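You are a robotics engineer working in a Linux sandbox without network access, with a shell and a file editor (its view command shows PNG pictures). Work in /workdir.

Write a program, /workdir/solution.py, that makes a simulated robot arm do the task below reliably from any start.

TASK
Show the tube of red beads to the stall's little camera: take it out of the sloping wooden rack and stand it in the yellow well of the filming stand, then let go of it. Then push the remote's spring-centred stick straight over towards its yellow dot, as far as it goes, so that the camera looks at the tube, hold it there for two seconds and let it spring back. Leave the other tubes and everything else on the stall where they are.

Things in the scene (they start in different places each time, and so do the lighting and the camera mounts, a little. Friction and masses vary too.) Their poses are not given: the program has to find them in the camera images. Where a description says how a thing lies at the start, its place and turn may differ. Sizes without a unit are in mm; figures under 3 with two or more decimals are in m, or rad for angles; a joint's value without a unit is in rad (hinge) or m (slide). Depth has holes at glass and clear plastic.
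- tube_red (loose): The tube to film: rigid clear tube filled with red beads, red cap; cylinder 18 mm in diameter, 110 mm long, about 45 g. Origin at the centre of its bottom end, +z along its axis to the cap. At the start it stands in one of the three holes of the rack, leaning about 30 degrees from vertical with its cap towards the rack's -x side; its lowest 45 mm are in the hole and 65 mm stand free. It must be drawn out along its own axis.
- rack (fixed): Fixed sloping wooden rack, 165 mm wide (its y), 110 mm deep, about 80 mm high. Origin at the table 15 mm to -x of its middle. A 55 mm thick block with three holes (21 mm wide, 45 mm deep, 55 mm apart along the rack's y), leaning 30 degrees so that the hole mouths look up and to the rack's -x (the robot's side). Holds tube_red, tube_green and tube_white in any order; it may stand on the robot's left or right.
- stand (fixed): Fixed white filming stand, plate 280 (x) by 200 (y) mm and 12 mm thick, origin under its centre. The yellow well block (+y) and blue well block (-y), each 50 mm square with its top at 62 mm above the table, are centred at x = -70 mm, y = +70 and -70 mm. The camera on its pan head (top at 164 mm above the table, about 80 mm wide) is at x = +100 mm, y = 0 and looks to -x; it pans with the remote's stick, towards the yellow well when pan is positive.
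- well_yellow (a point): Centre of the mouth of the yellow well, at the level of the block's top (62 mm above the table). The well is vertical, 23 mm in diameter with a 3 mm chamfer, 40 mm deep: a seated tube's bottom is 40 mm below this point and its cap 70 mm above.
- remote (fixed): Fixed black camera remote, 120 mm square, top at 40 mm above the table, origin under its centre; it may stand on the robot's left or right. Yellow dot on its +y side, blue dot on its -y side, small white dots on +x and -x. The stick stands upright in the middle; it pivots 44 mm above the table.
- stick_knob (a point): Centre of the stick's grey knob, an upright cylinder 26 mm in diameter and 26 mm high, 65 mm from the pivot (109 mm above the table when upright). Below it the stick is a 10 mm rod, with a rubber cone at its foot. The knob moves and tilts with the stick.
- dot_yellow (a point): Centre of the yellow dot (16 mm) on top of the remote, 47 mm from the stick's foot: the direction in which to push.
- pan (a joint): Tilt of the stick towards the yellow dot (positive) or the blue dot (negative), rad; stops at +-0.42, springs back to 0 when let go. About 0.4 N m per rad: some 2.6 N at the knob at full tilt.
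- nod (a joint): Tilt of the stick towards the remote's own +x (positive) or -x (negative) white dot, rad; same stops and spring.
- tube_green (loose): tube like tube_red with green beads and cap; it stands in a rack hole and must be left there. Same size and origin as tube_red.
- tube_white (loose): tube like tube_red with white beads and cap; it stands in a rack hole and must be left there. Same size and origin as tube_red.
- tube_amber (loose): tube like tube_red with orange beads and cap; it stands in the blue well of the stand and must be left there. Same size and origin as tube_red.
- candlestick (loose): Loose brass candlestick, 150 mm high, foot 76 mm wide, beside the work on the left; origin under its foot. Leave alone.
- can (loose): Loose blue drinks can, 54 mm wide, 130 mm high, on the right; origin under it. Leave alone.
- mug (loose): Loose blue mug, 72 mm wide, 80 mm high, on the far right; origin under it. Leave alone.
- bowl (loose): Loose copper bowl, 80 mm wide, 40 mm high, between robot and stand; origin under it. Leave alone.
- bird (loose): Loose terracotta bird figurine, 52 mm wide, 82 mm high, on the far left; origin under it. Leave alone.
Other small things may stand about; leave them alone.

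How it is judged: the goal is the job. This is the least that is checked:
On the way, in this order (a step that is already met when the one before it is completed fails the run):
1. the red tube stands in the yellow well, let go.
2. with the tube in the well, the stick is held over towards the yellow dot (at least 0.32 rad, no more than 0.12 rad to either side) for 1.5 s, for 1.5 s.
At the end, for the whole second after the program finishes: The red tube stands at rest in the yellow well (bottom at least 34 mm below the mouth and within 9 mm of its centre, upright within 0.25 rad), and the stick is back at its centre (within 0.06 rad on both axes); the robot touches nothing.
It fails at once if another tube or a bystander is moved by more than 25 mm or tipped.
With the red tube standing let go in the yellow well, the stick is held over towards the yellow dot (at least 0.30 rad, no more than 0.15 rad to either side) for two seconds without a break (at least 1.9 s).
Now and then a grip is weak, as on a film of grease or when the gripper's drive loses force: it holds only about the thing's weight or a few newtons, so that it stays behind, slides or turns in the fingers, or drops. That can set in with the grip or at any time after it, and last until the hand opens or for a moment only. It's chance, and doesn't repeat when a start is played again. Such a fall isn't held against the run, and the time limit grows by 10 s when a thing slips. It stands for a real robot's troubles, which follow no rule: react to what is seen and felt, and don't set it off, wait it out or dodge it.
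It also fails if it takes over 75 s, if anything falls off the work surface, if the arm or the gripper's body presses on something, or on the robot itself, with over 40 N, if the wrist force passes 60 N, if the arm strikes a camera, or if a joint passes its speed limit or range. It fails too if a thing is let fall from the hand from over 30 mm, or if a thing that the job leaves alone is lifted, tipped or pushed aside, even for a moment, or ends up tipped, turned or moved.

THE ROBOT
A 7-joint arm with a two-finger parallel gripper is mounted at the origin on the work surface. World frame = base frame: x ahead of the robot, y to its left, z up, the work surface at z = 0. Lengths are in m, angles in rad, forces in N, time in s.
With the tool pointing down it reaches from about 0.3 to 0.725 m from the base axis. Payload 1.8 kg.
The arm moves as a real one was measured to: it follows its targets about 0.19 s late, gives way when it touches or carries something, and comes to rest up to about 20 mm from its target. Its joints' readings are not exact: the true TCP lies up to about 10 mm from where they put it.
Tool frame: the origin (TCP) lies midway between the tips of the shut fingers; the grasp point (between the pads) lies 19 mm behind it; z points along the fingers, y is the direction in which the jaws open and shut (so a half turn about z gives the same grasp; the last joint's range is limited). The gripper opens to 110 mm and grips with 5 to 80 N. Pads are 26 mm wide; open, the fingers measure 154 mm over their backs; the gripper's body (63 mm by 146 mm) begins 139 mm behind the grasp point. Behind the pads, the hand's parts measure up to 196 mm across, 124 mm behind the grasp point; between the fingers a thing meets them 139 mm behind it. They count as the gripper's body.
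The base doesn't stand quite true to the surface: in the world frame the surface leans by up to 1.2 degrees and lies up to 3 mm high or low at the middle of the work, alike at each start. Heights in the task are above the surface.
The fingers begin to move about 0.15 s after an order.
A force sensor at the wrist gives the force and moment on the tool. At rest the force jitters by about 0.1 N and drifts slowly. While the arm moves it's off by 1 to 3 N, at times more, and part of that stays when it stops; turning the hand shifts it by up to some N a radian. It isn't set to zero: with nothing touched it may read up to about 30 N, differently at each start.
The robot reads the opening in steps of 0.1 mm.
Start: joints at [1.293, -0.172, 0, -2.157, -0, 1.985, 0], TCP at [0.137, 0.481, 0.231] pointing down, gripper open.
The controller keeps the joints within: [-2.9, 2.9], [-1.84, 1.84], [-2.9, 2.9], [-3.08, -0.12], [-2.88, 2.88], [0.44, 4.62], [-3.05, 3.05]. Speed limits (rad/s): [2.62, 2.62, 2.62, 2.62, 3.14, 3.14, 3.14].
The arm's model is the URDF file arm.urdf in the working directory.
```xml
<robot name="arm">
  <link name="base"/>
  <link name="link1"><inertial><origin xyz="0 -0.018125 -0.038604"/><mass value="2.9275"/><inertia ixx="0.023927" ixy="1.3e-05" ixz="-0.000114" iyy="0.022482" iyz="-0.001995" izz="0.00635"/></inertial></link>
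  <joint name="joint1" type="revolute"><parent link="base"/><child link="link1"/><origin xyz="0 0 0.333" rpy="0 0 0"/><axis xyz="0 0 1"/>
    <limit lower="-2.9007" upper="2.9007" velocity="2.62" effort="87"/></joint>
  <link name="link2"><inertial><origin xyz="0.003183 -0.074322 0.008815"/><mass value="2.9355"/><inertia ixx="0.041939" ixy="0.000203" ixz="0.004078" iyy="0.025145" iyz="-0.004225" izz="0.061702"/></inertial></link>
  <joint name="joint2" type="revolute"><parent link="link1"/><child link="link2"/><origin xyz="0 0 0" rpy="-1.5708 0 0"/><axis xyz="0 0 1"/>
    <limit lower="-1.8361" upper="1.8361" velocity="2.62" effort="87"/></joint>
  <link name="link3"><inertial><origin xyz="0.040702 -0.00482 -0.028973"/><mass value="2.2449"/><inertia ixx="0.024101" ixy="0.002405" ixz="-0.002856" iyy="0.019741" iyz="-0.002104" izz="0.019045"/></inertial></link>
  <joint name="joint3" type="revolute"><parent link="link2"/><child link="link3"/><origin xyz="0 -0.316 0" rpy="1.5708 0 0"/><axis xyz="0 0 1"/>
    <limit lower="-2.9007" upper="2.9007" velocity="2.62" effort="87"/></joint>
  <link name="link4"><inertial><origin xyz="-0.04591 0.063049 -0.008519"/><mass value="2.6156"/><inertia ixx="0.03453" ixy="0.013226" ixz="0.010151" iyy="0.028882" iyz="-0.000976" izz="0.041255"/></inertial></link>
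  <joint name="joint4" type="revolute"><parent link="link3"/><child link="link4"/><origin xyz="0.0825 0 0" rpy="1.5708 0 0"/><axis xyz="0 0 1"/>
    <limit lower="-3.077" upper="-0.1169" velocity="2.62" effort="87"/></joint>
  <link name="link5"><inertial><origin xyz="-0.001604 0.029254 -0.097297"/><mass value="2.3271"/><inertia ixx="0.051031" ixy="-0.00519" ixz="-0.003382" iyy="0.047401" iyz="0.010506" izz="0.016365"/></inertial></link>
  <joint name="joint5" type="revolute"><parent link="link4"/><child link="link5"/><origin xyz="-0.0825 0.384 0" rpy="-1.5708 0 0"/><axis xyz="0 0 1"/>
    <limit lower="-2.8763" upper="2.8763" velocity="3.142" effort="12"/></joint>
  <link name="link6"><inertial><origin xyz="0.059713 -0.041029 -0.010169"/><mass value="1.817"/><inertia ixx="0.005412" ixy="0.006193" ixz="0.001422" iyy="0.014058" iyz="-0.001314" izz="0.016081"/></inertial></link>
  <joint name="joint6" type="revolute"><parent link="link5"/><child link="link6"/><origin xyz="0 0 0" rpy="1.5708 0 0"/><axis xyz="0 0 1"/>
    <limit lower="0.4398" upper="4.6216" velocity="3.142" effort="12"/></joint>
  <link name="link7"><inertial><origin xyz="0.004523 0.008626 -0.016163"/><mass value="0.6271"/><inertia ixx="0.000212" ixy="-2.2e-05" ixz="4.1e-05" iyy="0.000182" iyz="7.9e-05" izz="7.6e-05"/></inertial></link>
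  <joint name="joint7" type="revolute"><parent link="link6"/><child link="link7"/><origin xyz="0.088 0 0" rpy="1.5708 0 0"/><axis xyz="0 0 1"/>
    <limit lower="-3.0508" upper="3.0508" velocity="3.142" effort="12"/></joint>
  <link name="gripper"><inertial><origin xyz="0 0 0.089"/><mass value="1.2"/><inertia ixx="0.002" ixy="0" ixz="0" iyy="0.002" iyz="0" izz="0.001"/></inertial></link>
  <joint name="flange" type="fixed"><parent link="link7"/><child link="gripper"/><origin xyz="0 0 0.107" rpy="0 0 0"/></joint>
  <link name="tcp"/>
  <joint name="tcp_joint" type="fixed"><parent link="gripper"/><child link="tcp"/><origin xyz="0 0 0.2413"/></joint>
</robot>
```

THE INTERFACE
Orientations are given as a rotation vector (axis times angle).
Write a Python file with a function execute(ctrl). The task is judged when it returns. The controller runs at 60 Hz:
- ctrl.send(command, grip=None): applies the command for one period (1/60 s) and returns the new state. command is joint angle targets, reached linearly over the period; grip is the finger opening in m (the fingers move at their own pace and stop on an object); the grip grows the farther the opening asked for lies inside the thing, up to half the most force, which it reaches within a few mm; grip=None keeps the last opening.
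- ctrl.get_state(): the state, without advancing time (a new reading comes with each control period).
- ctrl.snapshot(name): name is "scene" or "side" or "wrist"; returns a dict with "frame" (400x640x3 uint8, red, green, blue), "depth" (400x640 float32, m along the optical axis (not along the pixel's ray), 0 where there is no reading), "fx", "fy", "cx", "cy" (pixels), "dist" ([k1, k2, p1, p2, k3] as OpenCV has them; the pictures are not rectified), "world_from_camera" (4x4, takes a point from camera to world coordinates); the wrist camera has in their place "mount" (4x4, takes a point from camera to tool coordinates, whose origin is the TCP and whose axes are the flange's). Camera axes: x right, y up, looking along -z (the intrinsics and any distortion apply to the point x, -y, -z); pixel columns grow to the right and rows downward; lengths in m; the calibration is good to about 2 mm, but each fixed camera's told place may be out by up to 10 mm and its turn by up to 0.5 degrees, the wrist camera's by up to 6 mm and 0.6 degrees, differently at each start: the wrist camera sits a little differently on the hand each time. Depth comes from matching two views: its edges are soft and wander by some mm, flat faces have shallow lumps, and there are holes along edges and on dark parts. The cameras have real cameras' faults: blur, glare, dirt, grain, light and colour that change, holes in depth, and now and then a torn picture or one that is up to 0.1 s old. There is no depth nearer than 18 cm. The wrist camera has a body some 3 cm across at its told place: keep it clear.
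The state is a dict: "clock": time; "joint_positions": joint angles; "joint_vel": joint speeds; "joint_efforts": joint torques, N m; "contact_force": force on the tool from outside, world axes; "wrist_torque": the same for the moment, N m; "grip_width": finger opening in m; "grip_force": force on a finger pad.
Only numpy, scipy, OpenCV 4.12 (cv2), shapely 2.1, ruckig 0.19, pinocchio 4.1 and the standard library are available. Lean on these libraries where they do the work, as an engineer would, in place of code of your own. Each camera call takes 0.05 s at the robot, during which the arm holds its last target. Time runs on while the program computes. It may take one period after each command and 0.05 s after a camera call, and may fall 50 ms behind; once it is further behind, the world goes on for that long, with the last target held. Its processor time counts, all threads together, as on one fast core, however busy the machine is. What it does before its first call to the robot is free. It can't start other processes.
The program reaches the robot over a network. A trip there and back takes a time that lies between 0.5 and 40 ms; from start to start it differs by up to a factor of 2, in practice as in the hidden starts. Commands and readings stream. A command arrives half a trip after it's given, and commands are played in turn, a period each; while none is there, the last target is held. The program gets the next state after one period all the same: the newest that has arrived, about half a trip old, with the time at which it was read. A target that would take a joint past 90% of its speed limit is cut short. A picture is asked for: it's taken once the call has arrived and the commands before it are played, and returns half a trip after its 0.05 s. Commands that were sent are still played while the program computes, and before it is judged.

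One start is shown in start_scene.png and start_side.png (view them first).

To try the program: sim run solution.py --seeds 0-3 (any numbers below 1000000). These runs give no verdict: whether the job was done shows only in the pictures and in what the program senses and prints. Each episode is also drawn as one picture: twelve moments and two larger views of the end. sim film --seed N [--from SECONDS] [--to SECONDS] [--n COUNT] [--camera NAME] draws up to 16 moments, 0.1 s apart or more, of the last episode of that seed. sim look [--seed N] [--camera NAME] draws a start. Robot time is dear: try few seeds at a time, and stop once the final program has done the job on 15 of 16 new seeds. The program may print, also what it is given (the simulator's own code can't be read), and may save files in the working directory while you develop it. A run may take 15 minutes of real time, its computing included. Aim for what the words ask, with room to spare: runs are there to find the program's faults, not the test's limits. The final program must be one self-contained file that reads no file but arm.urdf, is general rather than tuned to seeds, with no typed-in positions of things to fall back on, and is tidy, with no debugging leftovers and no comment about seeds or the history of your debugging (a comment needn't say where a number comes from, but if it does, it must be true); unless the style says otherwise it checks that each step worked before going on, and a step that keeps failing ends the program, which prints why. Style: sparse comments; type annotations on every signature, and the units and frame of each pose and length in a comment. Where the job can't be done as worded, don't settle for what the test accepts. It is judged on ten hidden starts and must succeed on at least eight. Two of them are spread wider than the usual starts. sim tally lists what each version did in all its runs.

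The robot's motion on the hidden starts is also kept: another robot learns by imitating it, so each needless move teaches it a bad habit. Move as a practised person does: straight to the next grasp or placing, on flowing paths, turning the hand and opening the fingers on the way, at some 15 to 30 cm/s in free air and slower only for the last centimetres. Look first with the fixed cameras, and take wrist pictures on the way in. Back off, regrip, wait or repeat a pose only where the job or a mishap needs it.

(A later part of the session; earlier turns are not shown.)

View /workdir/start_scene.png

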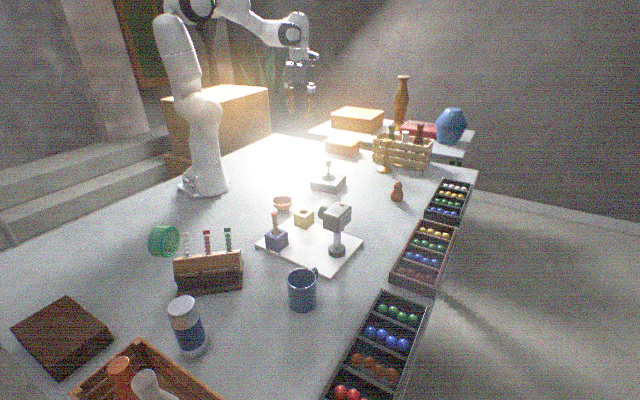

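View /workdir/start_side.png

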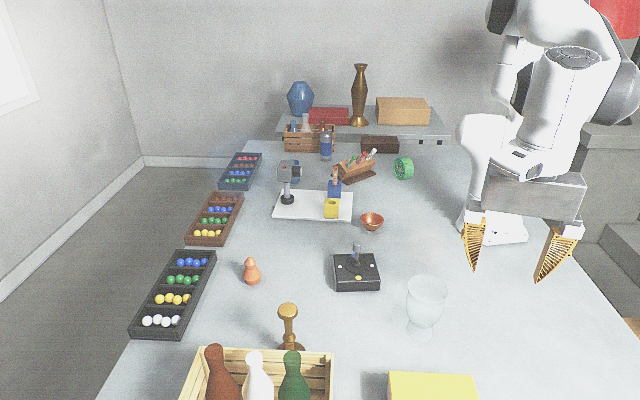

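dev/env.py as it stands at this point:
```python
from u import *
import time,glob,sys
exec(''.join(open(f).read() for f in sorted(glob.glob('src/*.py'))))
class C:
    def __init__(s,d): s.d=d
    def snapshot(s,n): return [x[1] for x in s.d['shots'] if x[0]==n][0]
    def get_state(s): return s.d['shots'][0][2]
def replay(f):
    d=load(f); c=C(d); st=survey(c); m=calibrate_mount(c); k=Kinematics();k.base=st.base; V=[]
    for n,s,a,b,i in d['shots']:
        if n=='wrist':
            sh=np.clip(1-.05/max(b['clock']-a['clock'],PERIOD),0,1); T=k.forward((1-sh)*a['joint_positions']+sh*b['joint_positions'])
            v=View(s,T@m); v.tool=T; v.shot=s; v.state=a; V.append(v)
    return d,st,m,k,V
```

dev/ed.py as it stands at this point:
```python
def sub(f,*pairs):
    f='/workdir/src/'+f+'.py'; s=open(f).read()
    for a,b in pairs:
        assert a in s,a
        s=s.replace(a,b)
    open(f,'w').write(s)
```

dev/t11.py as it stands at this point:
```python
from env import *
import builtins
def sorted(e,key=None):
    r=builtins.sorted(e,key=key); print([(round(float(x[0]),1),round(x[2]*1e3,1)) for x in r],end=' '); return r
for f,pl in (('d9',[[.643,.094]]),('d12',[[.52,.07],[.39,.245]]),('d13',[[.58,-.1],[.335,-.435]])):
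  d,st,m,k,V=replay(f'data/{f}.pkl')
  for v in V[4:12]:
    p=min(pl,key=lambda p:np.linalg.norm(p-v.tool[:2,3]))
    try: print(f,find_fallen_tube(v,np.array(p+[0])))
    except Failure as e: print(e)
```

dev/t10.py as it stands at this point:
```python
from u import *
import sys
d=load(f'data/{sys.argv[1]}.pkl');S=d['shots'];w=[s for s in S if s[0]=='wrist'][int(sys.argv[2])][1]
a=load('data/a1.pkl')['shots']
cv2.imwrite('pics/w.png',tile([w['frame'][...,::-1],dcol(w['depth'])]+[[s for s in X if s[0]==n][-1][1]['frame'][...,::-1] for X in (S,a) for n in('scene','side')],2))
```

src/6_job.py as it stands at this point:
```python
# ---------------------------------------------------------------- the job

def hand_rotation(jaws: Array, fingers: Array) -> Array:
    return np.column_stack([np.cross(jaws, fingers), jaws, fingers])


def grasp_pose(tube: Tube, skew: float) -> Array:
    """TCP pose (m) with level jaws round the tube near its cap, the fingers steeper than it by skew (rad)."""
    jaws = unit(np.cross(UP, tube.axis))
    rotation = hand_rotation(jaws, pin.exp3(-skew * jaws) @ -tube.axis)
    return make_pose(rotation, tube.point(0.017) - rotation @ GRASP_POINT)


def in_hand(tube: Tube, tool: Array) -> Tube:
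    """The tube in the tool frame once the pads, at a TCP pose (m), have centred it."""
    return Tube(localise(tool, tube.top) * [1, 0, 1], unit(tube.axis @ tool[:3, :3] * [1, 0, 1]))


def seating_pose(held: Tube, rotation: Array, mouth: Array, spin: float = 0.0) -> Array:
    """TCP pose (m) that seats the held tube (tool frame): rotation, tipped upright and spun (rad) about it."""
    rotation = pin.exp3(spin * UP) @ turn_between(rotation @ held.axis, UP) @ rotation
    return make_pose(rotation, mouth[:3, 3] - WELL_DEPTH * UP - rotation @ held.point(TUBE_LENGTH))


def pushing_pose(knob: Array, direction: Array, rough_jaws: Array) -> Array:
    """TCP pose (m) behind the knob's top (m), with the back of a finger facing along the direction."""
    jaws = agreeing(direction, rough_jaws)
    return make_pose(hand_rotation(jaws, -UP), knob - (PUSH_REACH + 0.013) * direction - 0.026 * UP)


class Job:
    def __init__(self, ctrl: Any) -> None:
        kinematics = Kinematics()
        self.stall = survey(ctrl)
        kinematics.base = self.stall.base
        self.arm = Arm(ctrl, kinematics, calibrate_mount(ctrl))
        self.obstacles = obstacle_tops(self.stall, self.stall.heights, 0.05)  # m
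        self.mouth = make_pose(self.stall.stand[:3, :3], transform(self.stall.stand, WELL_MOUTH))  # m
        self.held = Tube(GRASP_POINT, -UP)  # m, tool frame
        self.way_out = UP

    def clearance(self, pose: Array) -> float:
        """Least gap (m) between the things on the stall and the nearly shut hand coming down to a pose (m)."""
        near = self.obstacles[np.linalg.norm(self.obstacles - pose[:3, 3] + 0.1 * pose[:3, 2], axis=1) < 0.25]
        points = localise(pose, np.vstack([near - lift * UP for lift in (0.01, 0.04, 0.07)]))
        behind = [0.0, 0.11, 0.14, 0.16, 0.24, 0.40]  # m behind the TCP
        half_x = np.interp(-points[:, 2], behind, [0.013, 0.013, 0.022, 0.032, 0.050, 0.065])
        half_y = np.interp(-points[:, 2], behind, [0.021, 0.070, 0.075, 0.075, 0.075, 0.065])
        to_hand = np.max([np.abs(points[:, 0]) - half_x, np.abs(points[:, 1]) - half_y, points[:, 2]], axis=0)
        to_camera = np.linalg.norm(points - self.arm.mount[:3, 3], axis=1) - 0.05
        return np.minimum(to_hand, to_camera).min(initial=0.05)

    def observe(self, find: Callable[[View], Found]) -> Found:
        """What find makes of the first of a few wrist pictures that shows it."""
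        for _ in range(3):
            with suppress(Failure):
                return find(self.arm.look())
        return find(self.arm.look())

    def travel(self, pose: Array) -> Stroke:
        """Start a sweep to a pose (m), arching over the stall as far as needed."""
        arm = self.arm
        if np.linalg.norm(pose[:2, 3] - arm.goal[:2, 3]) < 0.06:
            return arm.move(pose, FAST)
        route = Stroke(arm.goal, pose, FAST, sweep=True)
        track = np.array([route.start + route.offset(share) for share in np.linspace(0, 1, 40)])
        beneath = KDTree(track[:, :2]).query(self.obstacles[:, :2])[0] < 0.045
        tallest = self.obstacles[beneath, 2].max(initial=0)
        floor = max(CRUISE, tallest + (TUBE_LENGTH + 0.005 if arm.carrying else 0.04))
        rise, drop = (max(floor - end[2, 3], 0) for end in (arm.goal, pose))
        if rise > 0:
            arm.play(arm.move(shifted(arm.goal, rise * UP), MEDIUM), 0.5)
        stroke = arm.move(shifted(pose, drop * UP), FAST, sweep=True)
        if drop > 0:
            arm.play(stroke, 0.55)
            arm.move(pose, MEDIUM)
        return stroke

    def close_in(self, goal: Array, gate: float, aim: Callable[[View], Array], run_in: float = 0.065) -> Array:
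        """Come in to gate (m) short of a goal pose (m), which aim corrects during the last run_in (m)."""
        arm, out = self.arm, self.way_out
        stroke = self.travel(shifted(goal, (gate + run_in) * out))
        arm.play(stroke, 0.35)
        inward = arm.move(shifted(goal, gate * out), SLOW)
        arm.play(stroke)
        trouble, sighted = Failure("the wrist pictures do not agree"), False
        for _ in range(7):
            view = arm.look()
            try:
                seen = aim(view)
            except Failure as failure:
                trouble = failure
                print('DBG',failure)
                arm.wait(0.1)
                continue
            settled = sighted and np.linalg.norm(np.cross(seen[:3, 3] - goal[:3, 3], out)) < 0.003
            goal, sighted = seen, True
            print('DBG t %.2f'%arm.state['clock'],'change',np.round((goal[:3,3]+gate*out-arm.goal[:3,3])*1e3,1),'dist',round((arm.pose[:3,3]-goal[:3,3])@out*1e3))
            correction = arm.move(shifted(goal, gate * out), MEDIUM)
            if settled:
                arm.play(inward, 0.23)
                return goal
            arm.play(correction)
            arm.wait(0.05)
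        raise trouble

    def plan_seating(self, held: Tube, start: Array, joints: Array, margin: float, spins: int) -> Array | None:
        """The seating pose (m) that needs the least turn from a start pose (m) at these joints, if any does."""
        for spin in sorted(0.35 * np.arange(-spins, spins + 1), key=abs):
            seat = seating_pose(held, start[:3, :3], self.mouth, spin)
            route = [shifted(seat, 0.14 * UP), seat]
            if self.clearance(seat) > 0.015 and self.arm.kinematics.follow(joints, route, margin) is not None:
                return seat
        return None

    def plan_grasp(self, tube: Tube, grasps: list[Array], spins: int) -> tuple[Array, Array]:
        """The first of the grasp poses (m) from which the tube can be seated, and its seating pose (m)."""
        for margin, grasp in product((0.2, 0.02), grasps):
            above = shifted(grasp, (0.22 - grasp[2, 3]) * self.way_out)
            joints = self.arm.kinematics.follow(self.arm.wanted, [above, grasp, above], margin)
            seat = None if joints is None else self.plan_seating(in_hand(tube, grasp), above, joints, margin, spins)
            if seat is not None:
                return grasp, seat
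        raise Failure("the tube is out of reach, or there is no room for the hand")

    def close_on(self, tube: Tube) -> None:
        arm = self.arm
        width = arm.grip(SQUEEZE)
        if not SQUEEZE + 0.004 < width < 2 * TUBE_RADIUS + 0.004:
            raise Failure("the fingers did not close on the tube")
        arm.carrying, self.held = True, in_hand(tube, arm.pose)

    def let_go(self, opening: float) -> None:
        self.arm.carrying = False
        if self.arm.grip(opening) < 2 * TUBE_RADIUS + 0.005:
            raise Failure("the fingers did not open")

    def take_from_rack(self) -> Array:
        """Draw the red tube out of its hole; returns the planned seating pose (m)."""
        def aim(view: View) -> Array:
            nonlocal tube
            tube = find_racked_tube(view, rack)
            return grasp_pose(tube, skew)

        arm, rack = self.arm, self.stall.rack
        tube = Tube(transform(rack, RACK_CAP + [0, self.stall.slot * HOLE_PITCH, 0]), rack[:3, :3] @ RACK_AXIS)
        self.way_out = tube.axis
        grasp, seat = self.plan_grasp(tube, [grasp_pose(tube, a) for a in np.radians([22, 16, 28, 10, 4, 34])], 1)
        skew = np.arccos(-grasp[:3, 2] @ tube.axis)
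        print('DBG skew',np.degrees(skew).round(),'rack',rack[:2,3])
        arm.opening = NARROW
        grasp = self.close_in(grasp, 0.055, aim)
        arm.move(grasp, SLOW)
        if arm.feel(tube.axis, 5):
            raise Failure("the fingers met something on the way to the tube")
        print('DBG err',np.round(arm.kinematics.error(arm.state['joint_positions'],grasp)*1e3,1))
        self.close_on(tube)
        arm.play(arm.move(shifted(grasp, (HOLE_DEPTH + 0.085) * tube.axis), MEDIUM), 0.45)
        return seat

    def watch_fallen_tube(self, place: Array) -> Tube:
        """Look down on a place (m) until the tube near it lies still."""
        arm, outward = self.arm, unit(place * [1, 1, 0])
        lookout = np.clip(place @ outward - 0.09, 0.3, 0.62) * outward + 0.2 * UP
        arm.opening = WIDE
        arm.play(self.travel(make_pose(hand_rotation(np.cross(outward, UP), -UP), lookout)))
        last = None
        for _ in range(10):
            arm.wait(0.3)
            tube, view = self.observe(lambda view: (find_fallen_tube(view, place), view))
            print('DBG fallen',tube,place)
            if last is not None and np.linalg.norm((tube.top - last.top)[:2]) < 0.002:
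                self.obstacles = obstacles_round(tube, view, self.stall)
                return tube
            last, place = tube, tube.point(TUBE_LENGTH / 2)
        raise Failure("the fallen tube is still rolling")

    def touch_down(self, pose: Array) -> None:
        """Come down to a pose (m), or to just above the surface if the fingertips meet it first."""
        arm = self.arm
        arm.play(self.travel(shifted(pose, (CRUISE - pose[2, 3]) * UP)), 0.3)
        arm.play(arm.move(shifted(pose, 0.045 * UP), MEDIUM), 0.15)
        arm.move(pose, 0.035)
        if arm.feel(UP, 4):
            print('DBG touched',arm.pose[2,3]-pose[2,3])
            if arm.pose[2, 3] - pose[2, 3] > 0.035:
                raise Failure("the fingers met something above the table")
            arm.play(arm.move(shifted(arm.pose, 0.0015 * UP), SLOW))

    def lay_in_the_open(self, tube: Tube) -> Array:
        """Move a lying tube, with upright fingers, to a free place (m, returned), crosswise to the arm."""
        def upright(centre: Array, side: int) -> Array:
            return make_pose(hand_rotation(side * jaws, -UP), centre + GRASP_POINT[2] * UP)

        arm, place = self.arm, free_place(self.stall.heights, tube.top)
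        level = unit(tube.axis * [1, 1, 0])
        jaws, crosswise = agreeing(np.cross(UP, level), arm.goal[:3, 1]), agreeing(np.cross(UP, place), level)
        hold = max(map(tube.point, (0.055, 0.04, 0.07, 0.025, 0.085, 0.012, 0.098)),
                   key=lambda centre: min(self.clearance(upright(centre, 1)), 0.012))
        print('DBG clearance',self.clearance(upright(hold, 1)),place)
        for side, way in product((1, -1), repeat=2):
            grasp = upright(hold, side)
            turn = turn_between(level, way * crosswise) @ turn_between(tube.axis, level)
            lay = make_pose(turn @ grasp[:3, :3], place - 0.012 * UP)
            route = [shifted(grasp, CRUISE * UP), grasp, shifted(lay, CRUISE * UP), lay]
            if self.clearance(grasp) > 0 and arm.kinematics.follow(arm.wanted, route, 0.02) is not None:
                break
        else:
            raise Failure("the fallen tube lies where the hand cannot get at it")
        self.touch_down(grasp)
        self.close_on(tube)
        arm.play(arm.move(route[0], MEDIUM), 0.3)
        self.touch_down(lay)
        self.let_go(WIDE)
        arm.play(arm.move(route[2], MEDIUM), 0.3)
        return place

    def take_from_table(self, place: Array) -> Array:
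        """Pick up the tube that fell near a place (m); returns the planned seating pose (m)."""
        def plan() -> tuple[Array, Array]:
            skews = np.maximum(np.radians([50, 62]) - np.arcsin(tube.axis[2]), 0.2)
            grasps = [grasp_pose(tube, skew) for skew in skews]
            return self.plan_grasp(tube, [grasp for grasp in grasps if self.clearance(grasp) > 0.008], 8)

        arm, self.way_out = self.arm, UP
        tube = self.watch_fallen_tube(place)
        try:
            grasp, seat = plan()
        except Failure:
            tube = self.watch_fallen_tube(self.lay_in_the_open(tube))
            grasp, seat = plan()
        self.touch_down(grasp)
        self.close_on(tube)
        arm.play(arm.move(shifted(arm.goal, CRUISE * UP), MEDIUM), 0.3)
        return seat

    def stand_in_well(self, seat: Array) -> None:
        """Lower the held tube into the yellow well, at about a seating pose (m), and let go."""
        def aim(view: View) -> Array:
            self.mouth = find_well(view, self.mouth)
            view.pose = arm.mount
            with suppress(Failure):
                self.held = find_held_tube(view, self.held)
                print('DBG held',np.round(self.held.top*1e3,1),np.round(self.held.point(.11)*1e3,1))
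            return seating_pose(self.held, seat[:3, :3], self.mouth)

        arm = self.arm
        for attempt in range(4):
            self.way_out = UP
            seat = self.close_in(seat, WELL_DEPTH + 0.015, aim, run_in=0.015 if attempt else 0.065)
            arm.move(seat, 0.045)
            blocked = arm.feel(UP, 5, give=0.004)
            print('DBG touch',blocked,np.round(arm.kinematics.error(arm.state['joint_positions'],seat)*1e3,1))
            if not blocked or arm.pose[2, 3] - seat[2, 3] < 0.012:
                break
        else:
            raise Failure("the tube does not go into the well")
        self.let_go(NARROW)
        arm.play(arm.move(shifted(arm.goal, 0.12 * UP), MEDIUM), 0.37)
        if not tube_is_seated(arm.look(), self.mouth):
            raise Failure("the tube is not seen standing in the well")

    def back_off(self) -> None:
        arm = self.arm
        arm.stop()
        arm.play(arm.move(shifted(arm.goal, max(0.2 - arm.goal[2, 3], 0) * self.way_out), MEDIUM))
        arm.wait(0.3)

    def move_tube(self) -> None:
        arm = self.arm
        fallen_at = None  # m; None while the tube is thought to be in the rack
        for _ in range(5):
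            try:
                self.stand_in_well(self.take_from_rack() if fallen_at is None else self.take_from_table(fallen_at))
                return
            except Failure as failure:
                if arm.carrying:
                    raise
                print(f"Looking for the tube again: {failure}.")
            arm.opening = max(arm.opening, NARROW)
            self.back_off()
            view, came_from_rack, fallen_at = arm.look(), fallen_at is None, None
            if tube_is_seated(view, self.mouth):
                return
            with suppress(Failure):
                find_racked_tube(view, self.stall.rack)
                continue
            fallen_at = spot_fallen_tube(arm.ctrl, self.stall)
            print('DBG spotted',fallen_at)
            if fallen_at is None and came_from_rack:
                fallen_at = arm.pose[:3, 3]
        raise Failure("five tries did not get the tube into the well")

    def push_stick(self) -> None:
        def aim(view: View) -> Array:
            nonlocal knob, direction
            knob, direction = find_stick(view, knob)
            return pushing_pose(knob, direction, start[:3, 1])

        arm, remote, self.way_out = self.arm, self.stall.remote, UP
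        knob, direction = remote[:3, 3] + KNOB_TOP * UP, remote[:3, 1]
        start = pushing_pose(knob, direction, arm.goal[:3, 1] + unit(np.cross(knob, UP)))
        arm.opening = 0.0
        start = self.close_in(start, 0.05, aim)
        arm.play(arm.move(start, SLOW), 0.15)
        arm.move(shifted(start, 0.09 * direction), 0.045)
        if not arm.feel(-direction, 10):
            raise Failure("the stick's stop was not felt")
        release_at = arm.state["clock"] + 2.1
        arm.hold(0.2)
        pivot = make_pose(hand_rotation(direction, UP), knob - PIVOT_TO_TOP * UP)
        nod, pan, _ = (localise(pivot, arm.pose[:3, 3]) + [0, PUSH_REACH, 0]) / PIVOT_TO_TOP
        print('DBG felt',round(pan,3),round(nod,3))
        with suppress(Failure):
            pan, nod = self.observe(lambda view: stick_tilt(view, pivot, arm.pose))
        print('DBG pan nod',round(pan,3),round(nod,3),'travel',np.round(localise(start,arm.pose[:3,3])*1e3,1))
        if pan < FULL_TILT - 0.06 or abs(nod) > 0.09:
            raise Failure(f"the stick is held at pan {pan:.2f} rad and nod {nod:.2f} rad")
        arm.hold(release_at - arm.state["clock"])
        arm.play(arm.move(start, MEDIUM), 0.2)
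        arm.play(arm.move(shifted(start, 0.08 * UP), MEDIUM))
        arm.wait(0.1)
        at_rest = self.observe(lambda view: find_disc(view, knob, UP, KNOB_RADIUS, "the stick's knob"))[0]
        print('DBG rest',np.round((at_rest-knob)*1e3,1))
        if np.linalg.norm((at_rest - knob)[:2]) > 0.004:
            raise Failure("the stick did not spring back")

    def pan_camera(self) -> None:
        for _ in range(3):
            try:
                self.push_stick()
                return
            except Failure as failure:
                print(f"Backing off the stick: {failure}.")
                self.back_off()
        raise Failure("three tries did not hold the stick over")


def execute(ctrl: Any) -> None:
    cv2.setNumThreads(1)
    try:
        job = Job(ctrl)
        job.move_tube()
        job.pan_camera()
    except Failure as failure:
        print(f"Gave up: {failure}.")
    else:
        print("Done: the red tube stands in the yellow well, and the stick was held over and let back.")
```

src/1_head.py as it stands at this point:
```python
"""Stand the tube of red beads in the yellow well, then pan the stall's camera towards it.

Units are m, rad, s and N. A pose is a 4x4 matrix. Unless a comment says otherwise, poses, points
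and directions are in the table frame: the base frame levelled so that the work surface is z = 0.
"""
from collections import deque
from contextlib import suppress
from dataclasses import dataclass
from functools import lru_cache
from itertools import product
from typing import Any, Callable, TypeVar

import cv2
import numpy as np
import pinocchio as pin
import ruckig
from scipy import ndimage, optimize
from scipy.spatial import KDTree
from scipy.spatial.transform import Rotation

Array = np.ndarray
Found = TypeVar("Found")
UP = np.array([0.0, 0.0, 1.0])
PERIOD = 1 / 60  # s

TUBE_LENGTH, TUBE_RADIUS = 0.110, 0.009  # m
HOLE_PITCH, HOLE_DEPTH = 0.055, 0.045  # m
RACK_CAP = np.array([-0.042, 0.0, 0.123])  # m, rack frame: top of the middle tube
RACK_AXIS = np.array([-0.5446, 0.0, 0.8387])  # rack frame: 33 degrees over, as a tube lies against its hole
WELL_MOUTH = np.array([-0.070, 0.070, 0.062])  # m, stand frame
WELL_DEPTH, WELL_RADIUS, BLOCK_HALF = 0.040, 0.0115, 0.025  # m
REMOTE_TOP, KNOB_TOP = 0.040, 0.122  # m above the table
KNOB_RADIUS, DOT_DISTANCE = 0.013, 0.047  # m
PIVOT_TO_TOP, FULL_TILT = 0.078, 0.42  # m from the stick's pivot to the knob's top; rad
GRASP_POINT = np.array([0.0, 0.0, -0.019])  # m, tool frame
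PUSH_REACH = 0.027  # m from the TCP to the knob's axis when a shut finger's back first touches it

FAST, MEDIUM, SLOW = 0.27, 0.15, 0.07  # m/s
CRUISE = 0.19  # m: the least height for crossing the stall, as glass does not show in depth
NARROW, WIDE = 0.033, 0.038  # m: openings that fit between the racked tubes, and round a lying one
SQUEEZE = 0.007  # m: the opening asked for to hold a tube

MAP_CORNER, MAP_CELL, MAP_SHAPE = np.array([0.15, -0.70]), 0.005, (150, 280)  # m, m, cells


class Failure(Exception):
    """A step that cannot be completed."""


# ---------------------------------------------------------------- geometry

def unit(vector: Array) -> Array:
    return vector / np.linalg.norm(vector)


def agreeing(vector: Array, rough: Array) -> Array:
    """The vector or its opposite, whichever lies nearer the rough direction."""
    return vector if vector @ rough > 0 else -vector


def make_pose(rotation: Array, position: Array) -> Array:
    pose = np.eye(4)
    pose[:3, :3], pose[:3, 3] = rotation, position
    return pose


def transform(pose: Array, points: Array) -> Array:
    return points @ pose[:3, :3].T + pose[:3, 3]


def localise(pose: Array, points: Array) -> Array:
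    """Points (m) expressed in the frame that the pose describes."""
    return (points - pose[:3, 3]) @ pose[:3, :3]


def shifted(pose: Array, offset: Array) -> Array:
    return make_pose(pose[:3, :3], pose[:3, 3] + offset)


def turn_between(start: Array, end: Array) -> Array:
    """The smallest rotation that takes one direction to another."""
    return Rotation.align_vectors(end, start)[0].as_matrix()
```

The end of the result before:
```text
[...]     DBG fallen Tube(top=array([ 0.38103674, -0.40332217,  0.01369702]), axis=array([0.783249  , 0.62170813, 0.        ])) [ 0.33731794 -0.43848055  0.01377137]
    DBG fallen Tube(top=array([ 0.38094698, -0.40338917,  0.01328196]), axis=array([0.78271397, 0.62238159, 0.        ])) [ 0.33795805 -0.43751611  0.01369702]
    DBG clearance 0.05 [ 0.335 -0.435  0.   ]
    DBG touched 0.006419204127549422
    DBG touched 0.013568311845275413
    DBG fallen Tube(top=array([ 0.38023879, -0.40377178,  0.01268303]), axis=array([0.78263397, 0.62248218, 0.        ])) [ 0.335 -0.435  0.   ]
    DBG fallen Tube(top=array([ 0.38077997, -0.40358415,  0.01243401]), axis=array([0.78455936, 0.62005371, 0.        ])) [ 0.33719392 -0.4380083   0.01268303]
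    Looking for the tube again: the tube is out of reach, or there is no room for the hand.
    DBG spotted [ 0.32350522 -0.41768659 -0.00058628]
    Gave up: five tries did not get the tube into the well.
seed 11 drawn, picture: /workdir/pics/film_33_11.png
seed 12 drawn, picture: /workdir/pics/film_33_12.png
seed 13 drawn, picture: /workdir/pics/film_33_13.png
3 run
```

```bash
cd /workdir; cp data/run13.pkl data/e13.pkl; cat > dev/t11.py <<'E'
from env import *
import builtins,env
def srt(e,key=None):
    r=builtins.sorted(e,key=key)
    if len(r)==2: print([(round(float(x[0]),1),round(x[2]*1e3,1)) for x in r],end=' ')
    return r
env.sorted=srt; ims=[]
for f,pl in (('d12',[[.52,.07],[.39,.245]]),('d13',[[.58,-.1],[.335,-.435]]),('e13',[[.58,-.1],[.335,-.435]])):
  d,st,m,k,V=replay(f'data/{f}.pkl')
  for v in V[4:]:
    p=min(pl,key=lambda p:np.linalg.norm(p-v.tool[:2,3]))
    try: T=find_fallen_tube(v,np.array(p+[0])); print(f,T.axis)
    except Failure as e: print(e)
    if f=='d13':
        c,H=v.rectify(make_pose(np.eye(3),np.array(p+[0])),80); ims.append(cv2.resize(np.vstack([c[...,::-1],dcol(np.nan_to_num(H),-.005,.04)]),None,fx=1.6,fy=1.6))
cv2.imwrite('pics/w.png',tile(ims,7))
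job=Job(C(d)); job.obstacles=obstacles_round(T,v,st)
for sg in (1,-1): print([job.clearance(grasp_pose(Tube(T.point(.055)+sg*.055*T.axis,sg*T.axis),a)) for a in (.87,1.08)])
E
python3 dev/t11.py
```

View /workdir/pics/w.png

View /workdir/pics/film_33_12.png

```text
[(19.3, np.float64(27.6)), (73.8, np.float64(79.5))] d12 [0.2509 0.8174 0.5186]
[(23.8, np.float64(27.5)), (67.7, np.float64(79.5))] d12 [0.2472 0.8153 0.5236]
[(26.4, np.float64(17.4)), (65.9, np.float64(16.0))] d12 [-0.8407 -0.5416  0.    ]
[(27.8, np.float64(16.6)), (67.5, np.float64(15.4))] d12 [-0.8413 -0.5406  0.    ]
[(31.8, np.float64(17.5)), (66.5, np.float64(15.6))] d12 [-0.8424 -0.5389  0.    ]
[(32.8, np.float64(17.7)), (66.5, np.float64(15.7))] d12 [-0.8417 -0.5399  0.    ]
[(34.5, np.float64(17.2)), (65.5, np.float64(15.7))] d12 [-0.8412 -0.5408  0.    ]
[(29.0, np.float64(17.6)), (69.4, np.float64(15.6))] d12 [-0.8545 -0.5195  0.    ]
[(29.3, np.float64(17.3)), (66.3, np.float64(15.8))] d12 [-0.8531 -0.5217  0.    ]
[(29.4, np.float64(17.5)), (66.5, np.float64(15.8))] d12 [-0.8546 -0.5193  0.    ]
[(30.7, np.float64(16.8)), (67.4, np.float64(15.5))] d12 [-0.8545 -0.5195  0.    ]
[(31.6, np.float64(17.2)), (66.8, np.float64(15.8))] d12 [-0.8529 -0.5221  0.    ]
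[(31.4, np.float64(17.4)), (64.0, np.float64(15.6))] d12 [-0.8433 -0.5374  0.    ]
[(33.6, np.float64(17.0)), (64.2, np.float64(15.6))] d12 [-0.8443 -0.5358  0.    ]
[(27.8, np.float64(17.3)), (65.4, np.float64(15.7))] d12 [-0.8437 -0.5368  0.    ]
[(34.2, np.float64(17.6)), (64.9, np.float64(15.5))] d12 [-0.845  -0.5347  0.    ]
[(35.9, np.float64(25.3)), (57.2, np.float64(26.2))] d13 [0.7628 0.6466 0.    ]
[(36.4, np.float64(25.6)), (60.9, np.float64(25.8))] d13 [0.7617 0.6479 0.    ]
[(29.6, np.float64(13.3)), (57.8, np.float64(10.8))] d13 [-0.5681  0.823   0.    ]
[(32.5, np.float64(13.3)), (56.0, np.float64(10.7))] d13 [-0.5684  0.8228  0.    ]
[(31.7, np.float64(13.4)), (56.6, np.float64(11.2))] d13 [-0.5686  0.8226  0.    ]
[(37.4, np.float64(13.6)), (57.9, np.float64(11.1))] d13 [-0.5685  0.8227  0.    ]
[(30.8, np.float64(13.8)), (56.4, np.float64(11.9))] d13 [-0.5662  0.8243  0.    ]
[(29.4, np.float64(13.0)), (54.9, np.float64(11.0))] d13 [-0.5886  0.8084  0.    ]
[(27.4, np.float64(13.9)), (56.4, np.float64(10.7))] d13 [-0.5894  0.8079  0.    ]
[(32.8, np.float64(13.4)), (57.1, np.float64(10.7))] d13 [-0.5895  0.8078  0.    ]
[(32.6, np.float64(13.9)), (57.8, np.float64(11.2))] d13 [-0.5886  0.8085  0.    ]
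[(39.6, np.float64(14.0)), (57.5, np.float64(11.1))] d13 [-0.5898  0.8076  0.    ]
[(28.2, np.float64(13.4)), (58.0, np.float64(11.2))] d13 [-0.5881  0.8088  0.    ]
[(30.2, np.float64(13.7)), (56.7, np.float64(11.1))] d13 [-0.5856  0.8106  0.    ]
[(32.9, np.float64(13.7)), (56.9, np.float64(10.8))] d13 [-0.5872  0.8095  0.    ]
[(33.4, np.float64(13.5)), (58.0, np.float64(11.3))] d13 [-0.5887  0.8083  0.    ]
[(35.0, np.float64(26.0)), (61.6, np.float64(27.4))] e13 [0.8507 0.5256 0.    ]
[(34.2, np.float64(25.8)), (61.9, np.float64(26.8))] e13 [0.8501 0.5266 0.    ]
[(29.9, np.float64(13.4)), (63.4, np.float64(13.0))] e13 [0.7953 0.6062 0.    ]
[(31.9, np.float64(13.6)), (62.5, np.float64(12.6))] e13 [0.795  0.6066 0.    ]
[(29.2, np.float64(13.9)), (62.8, np.float64(12.6))] e13 [0.7955 0.606  0.    ]
[(27.2, np.float64(13.9)), (61.4, np.float64(12.9))] e13 [0.7969 0.6041 0.    ]
[(32.3, np.float64(14.1)), (59.8, np.float64(13.2))] e13 [0.7945 0.6073 0.    ]
[(35.7, np.float64(13.5)), (63.9, np.float64(12.9))] e13 [0.783 0.622 0.   ]
[(31.2, np.float64(13.7)), (60.6, np.float64(12.5))] e13 [0.7829 0.6222 0.    ]
[(31.0, np.float64(14.1)), (61.7, np.float64(12.7))] e13 [0.7838 0.6211 0.    ]
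[(31.2, np.float64(13.9)), (62.2, np.float64(13.4))] e13 [0.7831 0.6219 0.    ]
[(28.8, np.float64(14.3)), (60.2, np.float64(13.4))] e13 [0.7856 0.6187 0.    ]
[(30.1, np.float64(13.9)), (61.6, np.float64(12.5))] e13 [0.7838 0.6211 0.    ]
[(34.4, np.float64(14.2)), (59.1, np.float64(12.0))] e13 [0.7842 0.6205 0.    ]
[(31.3, np.float64(14.3)), (58.2, np.float64(12.3))] e13 [0.7827 0.6223 0.    ]
[(2.7, nan), (33.0, np.float64(13.5))] e13 [-0.7961 -0.6051  0.    ]
[np.float64(0.04700320667413028), np.float64(0.049228720872173684)]
[np.float64(-0.03153196800876437), np.float64(-0.020964562897765562)]
```

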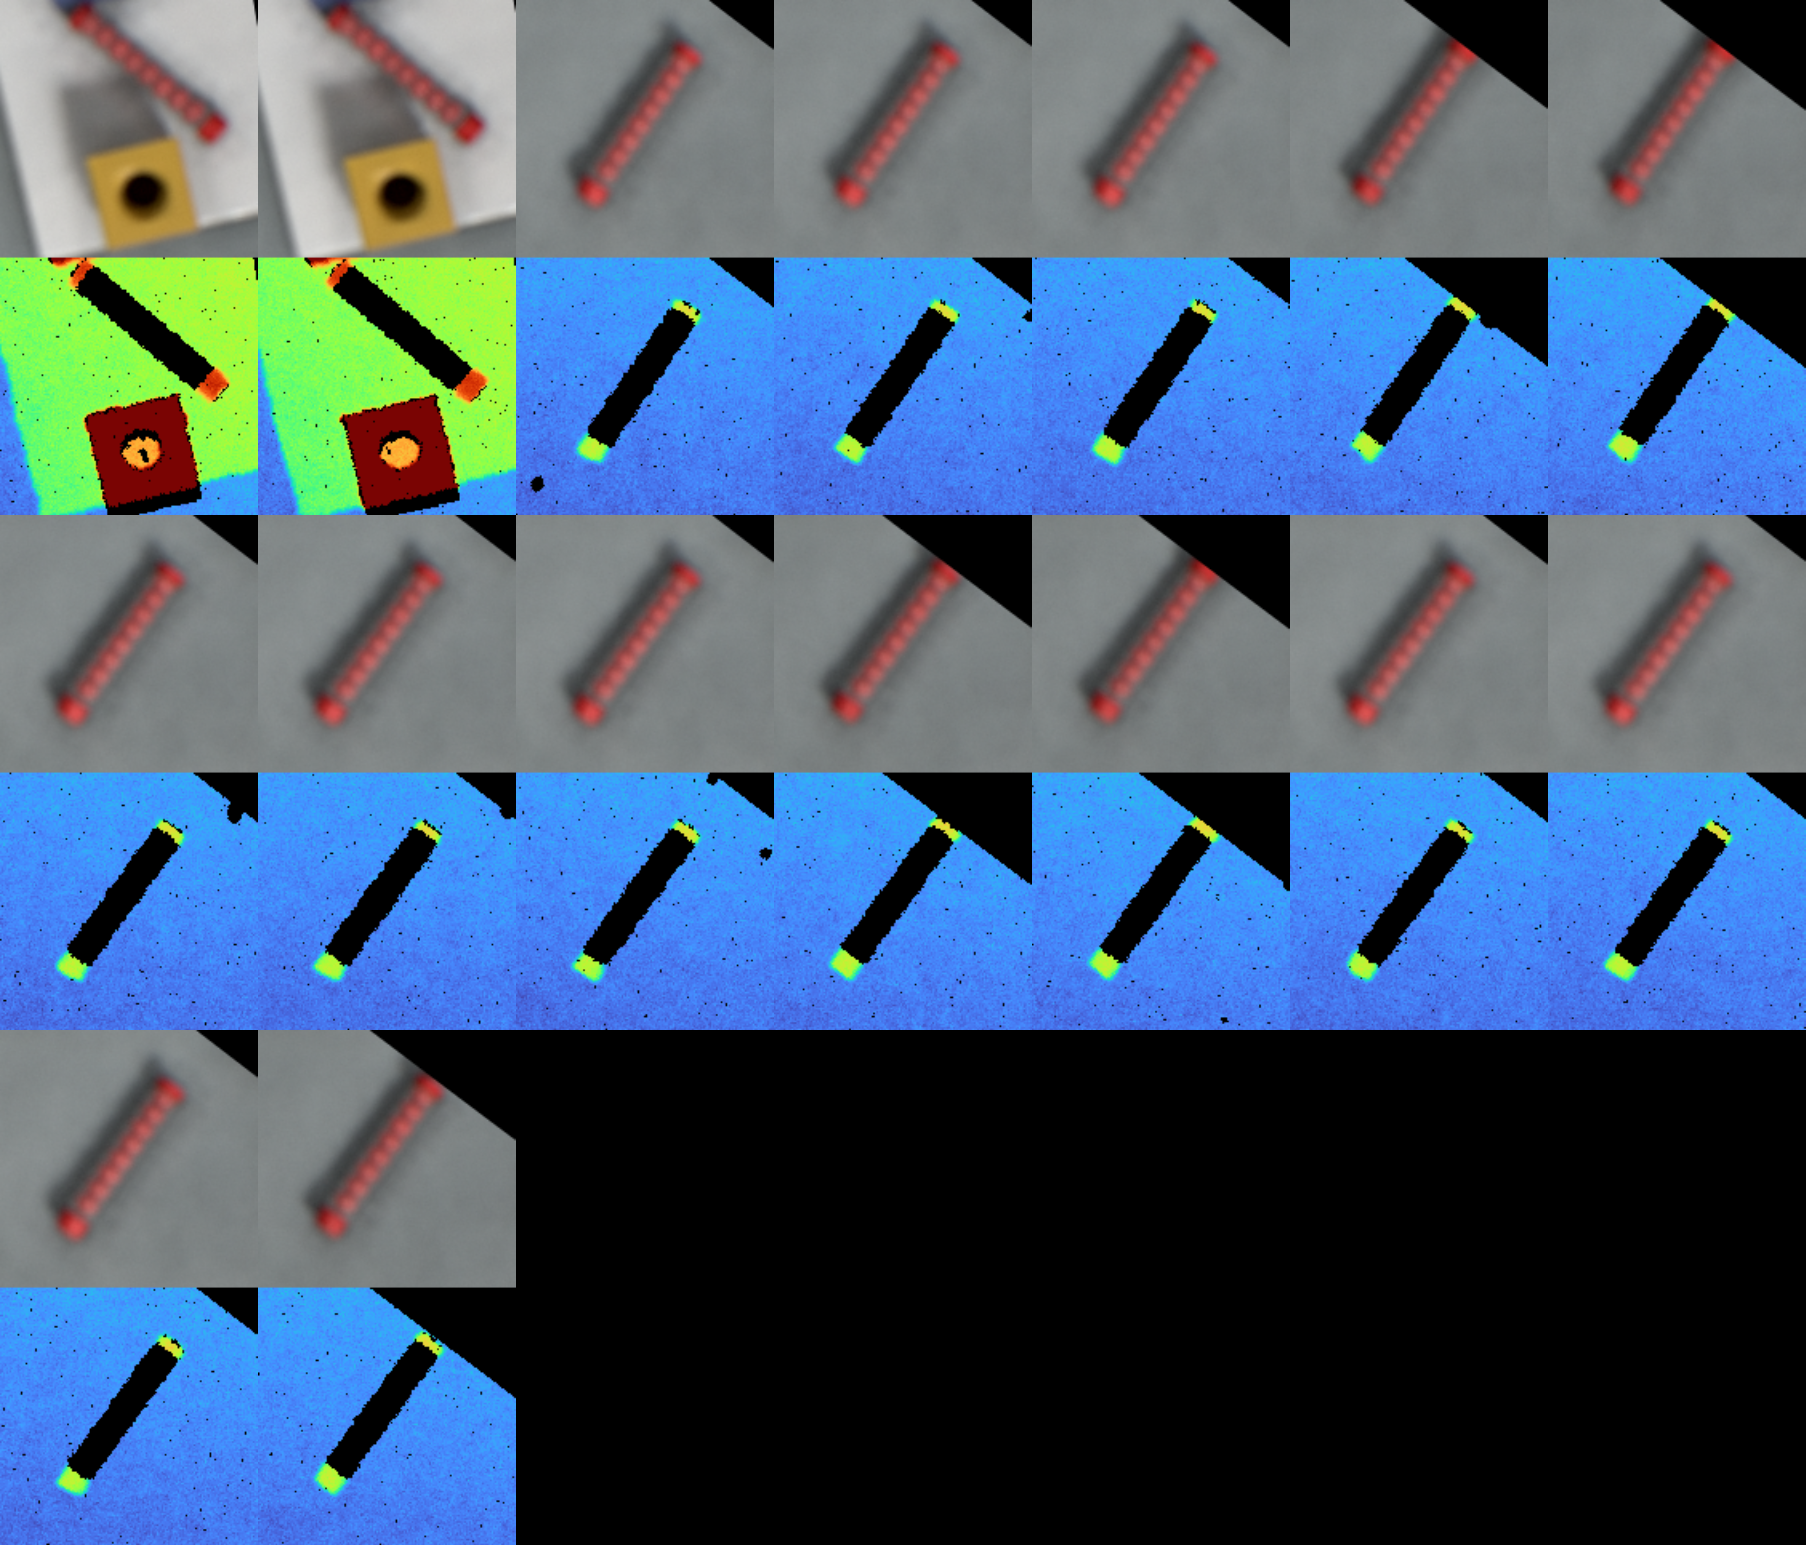

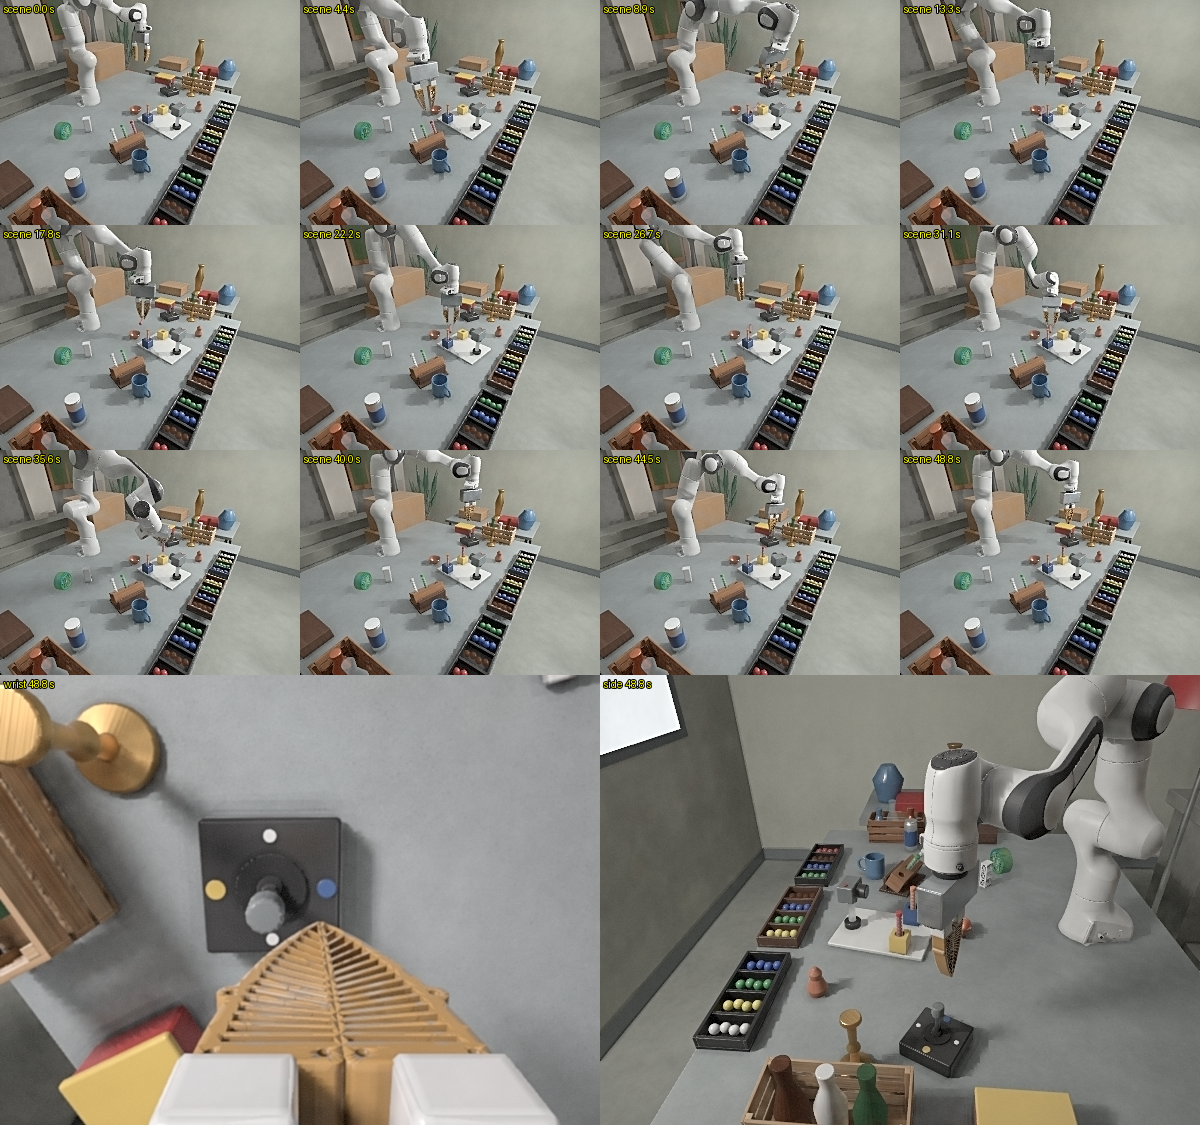

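```bash
cd /workdir/dev; python3 - <<'E'
from ed import sub
sub('6_job',("place @ outward - 0.09","place @ outward - 0.06"),
('''            lay = make_pose(turn @ grasp[:3, :3], place - 0.012 * UP)
''','''            laid = Tube(place + way * crosswise * TUBE_LENGTH / 2 + TUBE_RADIUS * UP, way * crosswise)
            lay = make_pose(turn @ grasp[:3, :3], laid.point(np.linalg.norm(hold - tube.top)) - 0.021 * UP)
'''),("agreeing(np.cross(UP, place), level)","agreeing(unit(np.cross(UP, place)), level)"),
('''            if self.clearance(grasp) > 0 and arm.kinematics.follow(arm.wanted, route, 0.02) is not None:
''','''            roomy = self.clearance(grasp) > 0 and self.leaning_grasps(laid)
            if roomy and arm.kinematics.follow(arm.wanted, route, 0.02) is not None:
'''),
('''        def plan() -> tuple[Array, Array]:
            skews = np.maximum(np.radians([50, 62]) - np.arcsin(tube.axis[2]), 0.2)
            grasps = [grasp_pose(tube, skew) for skew in skews]
            return self.plan_grasp(tube, [grasp for grasp in grasps if self.clearance(grasp) > 0.008], 8)

''',''),("grasp, seat = plan()","grasp, seat = self.plan_grasp(tube, self.leaning_grasps(tube), 8)"),
('''    def lay_in_the_open''','''    def leaning_grasps(self, tube: Tube) -> list[Array]:
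        """The unobstructed grasp poses (m) on a lying tube that lean enough for standing it up."""
        skews = np.maximum(np.radians([50, 62]) - np.arcsin(tube.axis[2]), 0.2)
        return [grasp for grasp in (grasp_pose(tube, skew) for skew in skews) if self.clearance(grasp) > 0.008]

    def lay_in_the_open'''))
sub('1_head',("np.array([0.15, -0.70]), 0.005, (150, 280)","np.array([0.10, -0.75]), 0.005, (170, 300)"),("0.27, 0.15, 0.07","0.27, 0.16, 0.075"))
E
cd ..; cat > dev/t13.py <<'E'
from env import *
for f in [f'run{i}' for i in range(14)]:
    d,st,m,k,V=replay(f'data/{f}.pkl'); o=[]
    for sh,my,p in ((rack_height,1.2,st.rack),(stand_height,.9,st.stand),(remote_height,.6,st.remote)):
        H=st.heights.copy(); s1=match_shape(height_bands(H),sh,my)[1]
        c=np.moveaxis(np.indices(MAP_SHAPE),0,-1)*MAP_CELL+MAP_CORNER; H[np.linalg.norm(c-p[:2,3],axis=2)<.13]=0
        o+=[s1,match_shape(height_bands(H),sh,my)[1]]
    a=[];r=[]
    for v in V:
        with suppress(Failure):
            if np.linalg.norm((v.tool-st.remote)[:2,3])<.08: a.append(find_stick(v,st.remote[:3,3]+KNOB_TOP*UP)[1]@st.remote[:3,0])
    for v in V[1:3]: r.append(unit(find_racked_tube(v,st.rack).axis*[1,1,0])@st.rack[:3,1])
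    red=[redness(find_disc(V[1],transform(st.rack,RACK_CAP+[0,s*.055,0]),st.rack[:3,:3]@RACK_AXIS,.009,'')[1]) for s in (-1,0,1)]
    print(f,np.round(o,2),np.round(a,2),np.round(r,2),np.round(red,2),st.slot)
E
cat > dev/t14.py <<'E'
from env import *
from multiprocessing import Pool
d=load('data/run3.pkl'); job=Job(C(d)); k=job.arm.kinematics; q0=job.arm.wanted; job.obstacles=np.zeros((1,3))
def f(i):
    g=np.random.default_rng(i); sd=g.choice([-1,1]); P=lambda x,y,a:make_pose(pin.exp3(a*UP),np.array([x,y,0]))
    a=(g.uniform(.35,.66),sd*g.uniform(.17,.46),g.uniform(-.8,.8)); b=(g.uniform(.48,.70),g.uniform(-.13,.13),g.uniform(-.45,.45)); c=(g.uniform(.38,.6),-sd*g.uniform(.28,.48),g.uniform(-.9,.9))
    rack,stand,rem=P(*a),P(*b),P(*c); job.mouth=make_pose(stand[:3,:3],transform(stand,WELL_MOUTH))
    tube=Tube(transform(rack,RACK_CAP+[0,g.integers(-1,2)*.055,0]),rack[:3,:3]@RACK_AXIS); job.way_out=tube.axis
    try: gr,seat=job.plan_grasp(tube,[grasp_pose(tube,x) for x in np.radians([22,16,28,10,4,34])],1)
    except Failure: return ('noplan',np.round(a+b,2))
    ab=shifted(gr,.13*tube.axis); hi=lambda p:shifted(p,(.25-p[2,3])*UP)
    q=k.follow(q0,[ab,gr,ab,hi(ab),hi(seat),seat,shifted(seat,.12*UP)],0)
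    if q is None: return ('path',np.round(a+b,2))
    kn=rem[:3,3]+KNOB_TOP*UP; s=pushing_pose(kn,rem[:3,1],seat[:3,1]+unit(np.cross(kn,UP)))
    if k.follow(q,[shifted(s,.115*UP),s,shifted(s,.07*rem[:3,1])],0) is None: return ('remote',np.round(c,2),np.hypot(*c[:2]))
    return ('ok%d'%round(np.degrees(np.arccos(-gr[:3,2]@tube.axis))),)
R=Pool(4).map(f,range(600))
from collections import Counter
print(Counter(r[0] for r in R)); [print(r) for r in R if len(r)>1]
E
export OMP_NUM_THREADS=1; python3 dev/t13.py; python3 dev/t14.py
```

```text
run0 [0.67 0.28 0.62 0.26 0.62 0.19] [0.04 0.03 0.03] [0.06 0.05] [-1.97  0.    0.63] 1
run1 [0.63 0.29 0.65 0.3  0.66 0.21] [0.08 0.07 0.07] [0.01 0.01] [-0.15  0.78 -3.62] 0
run2 [0.54 0.3  0.64 0.27 0.57 0.18] [-0.02 -0.03 -0.03] [0.02 0.02] [-0.07  0.61 -2.  ] 0
run3 [0.61 0.3  0.66 0.27 0.57 0.23] [0.02 0.02 0.02] [0.03 0.02] [-2.97 -0.07  0.72] 1
run4 [0.53 0.27 0.66 0.27 0.68 0.21] [0.03 0.06 0.04] [-0.03 -0.04] [ 0.68 -2.45 -0.06] -1
run5 [0.59 0.28 0.63 0.26 0.65 0.2 ] [0.13 0.1  0.11] [0.01 0.01] [ 0.83 -0.02 -3.43] -1
run6 [0.6  0.3  0.61 0.27 0.62 0.22] [ 0.02  0.03 -0.  ] [0.04 0.04] [-0.04  0.49 -0.83] 0
run7 [0.54 0.31 0.64 0.26 0.64 0.21] [0.04 0.01 0.03] [0.04 0.04] [-2.89 -0.24  0.62] 1
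run8 [0.6  0.31 0.61 0.26 0.61 0.19] [0.09 0.1  0.09] [0.09 0.08] [-0.08 -3.04  0.72] 1
run9 [0.61 0.34 0.63 0.27 0.61 0.22] [0.07 0.06 0.07] [-0.    0.01] [ 0.01 -2.1   0.59] 1
run10 [0.53 0.32 0.59 0.26 0.62 0.23] [0.06 0.06 0.05] [0.05 0.05] [-2.3   0.72 -0.02] 0
run11 [0.54 0.3  0.57 0.27 0.57 0.24] [0.17 0.17 0.19] [0.02 0.02] [-2.41  0.54 -0.09] 0
run12 [0.54 0.26 0.63 0.26 0.61 0.21] [0.02 0.02] [-0. -0.] [-0.06 -3.68  0.71] 1
run13 [0.59 0.3  0.67 0.26 0.65 0.21] [] [0.04 0.04] [-0.01 -2.69  0.76] 1
Counter({'ok22': 559, 'ok16': 10, 'ok28': 8, 'remote': 8, 'ok34': 4, 'path': 4, 'ok10': 4, 'noplan': 3})
('path', array([ 0.62,  0.39, -0.75,  0.49, -0.04,  0.34]))
('path', array([ 0.56,  0.44, -0.7 ,  0.63,  0.11, -0.02]))
('noplan', array([ 0.62, -0.45,  0.72,  0.59,  0.03, -0.18]))
('remote', array([ 0.59, -0.47, -0.38]), np.float64(0.7544533110221596))
('remote', array([ 0.6 , -0.48,  0.82]), np.float64(0.7653248585057641))
('noplan', array([ 0.64,  0.45, -0.59,  0.64, -0.09, -0.16]))
('noplan', array([ 0.65,  0.44, -0.74,  0.67,  0.11, -0.44]))
('remote', array([ 0.59, -0.46,  0.55]), np.float64(0.7488334227332064))
('path', array([ 0.63, -0.44,  0.57,  0.52,  0.02, -0.23]))
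('remote', array([ 0.6 , -0.43,  0.  ]), np.float64(0.7395300051555409))
('remote', array([ 0.59, -0.42,  0.84]), np.float64(0.7291070878048959))
('path', array([ 0.63, -0.46,  0.4 ,  0.68, -0.02,  0.25]))
('remote', array([ 0.59, -0.46,  0.85]), np.float64(0.7518932326637093))
('remote', array([ 0.59, -0.43,  0.7 ]), np.float64(0.7278515429889444))
('remote', array([ 0.59, -0.42,  0.6 ]), np.float64(0.728114814583857))
```

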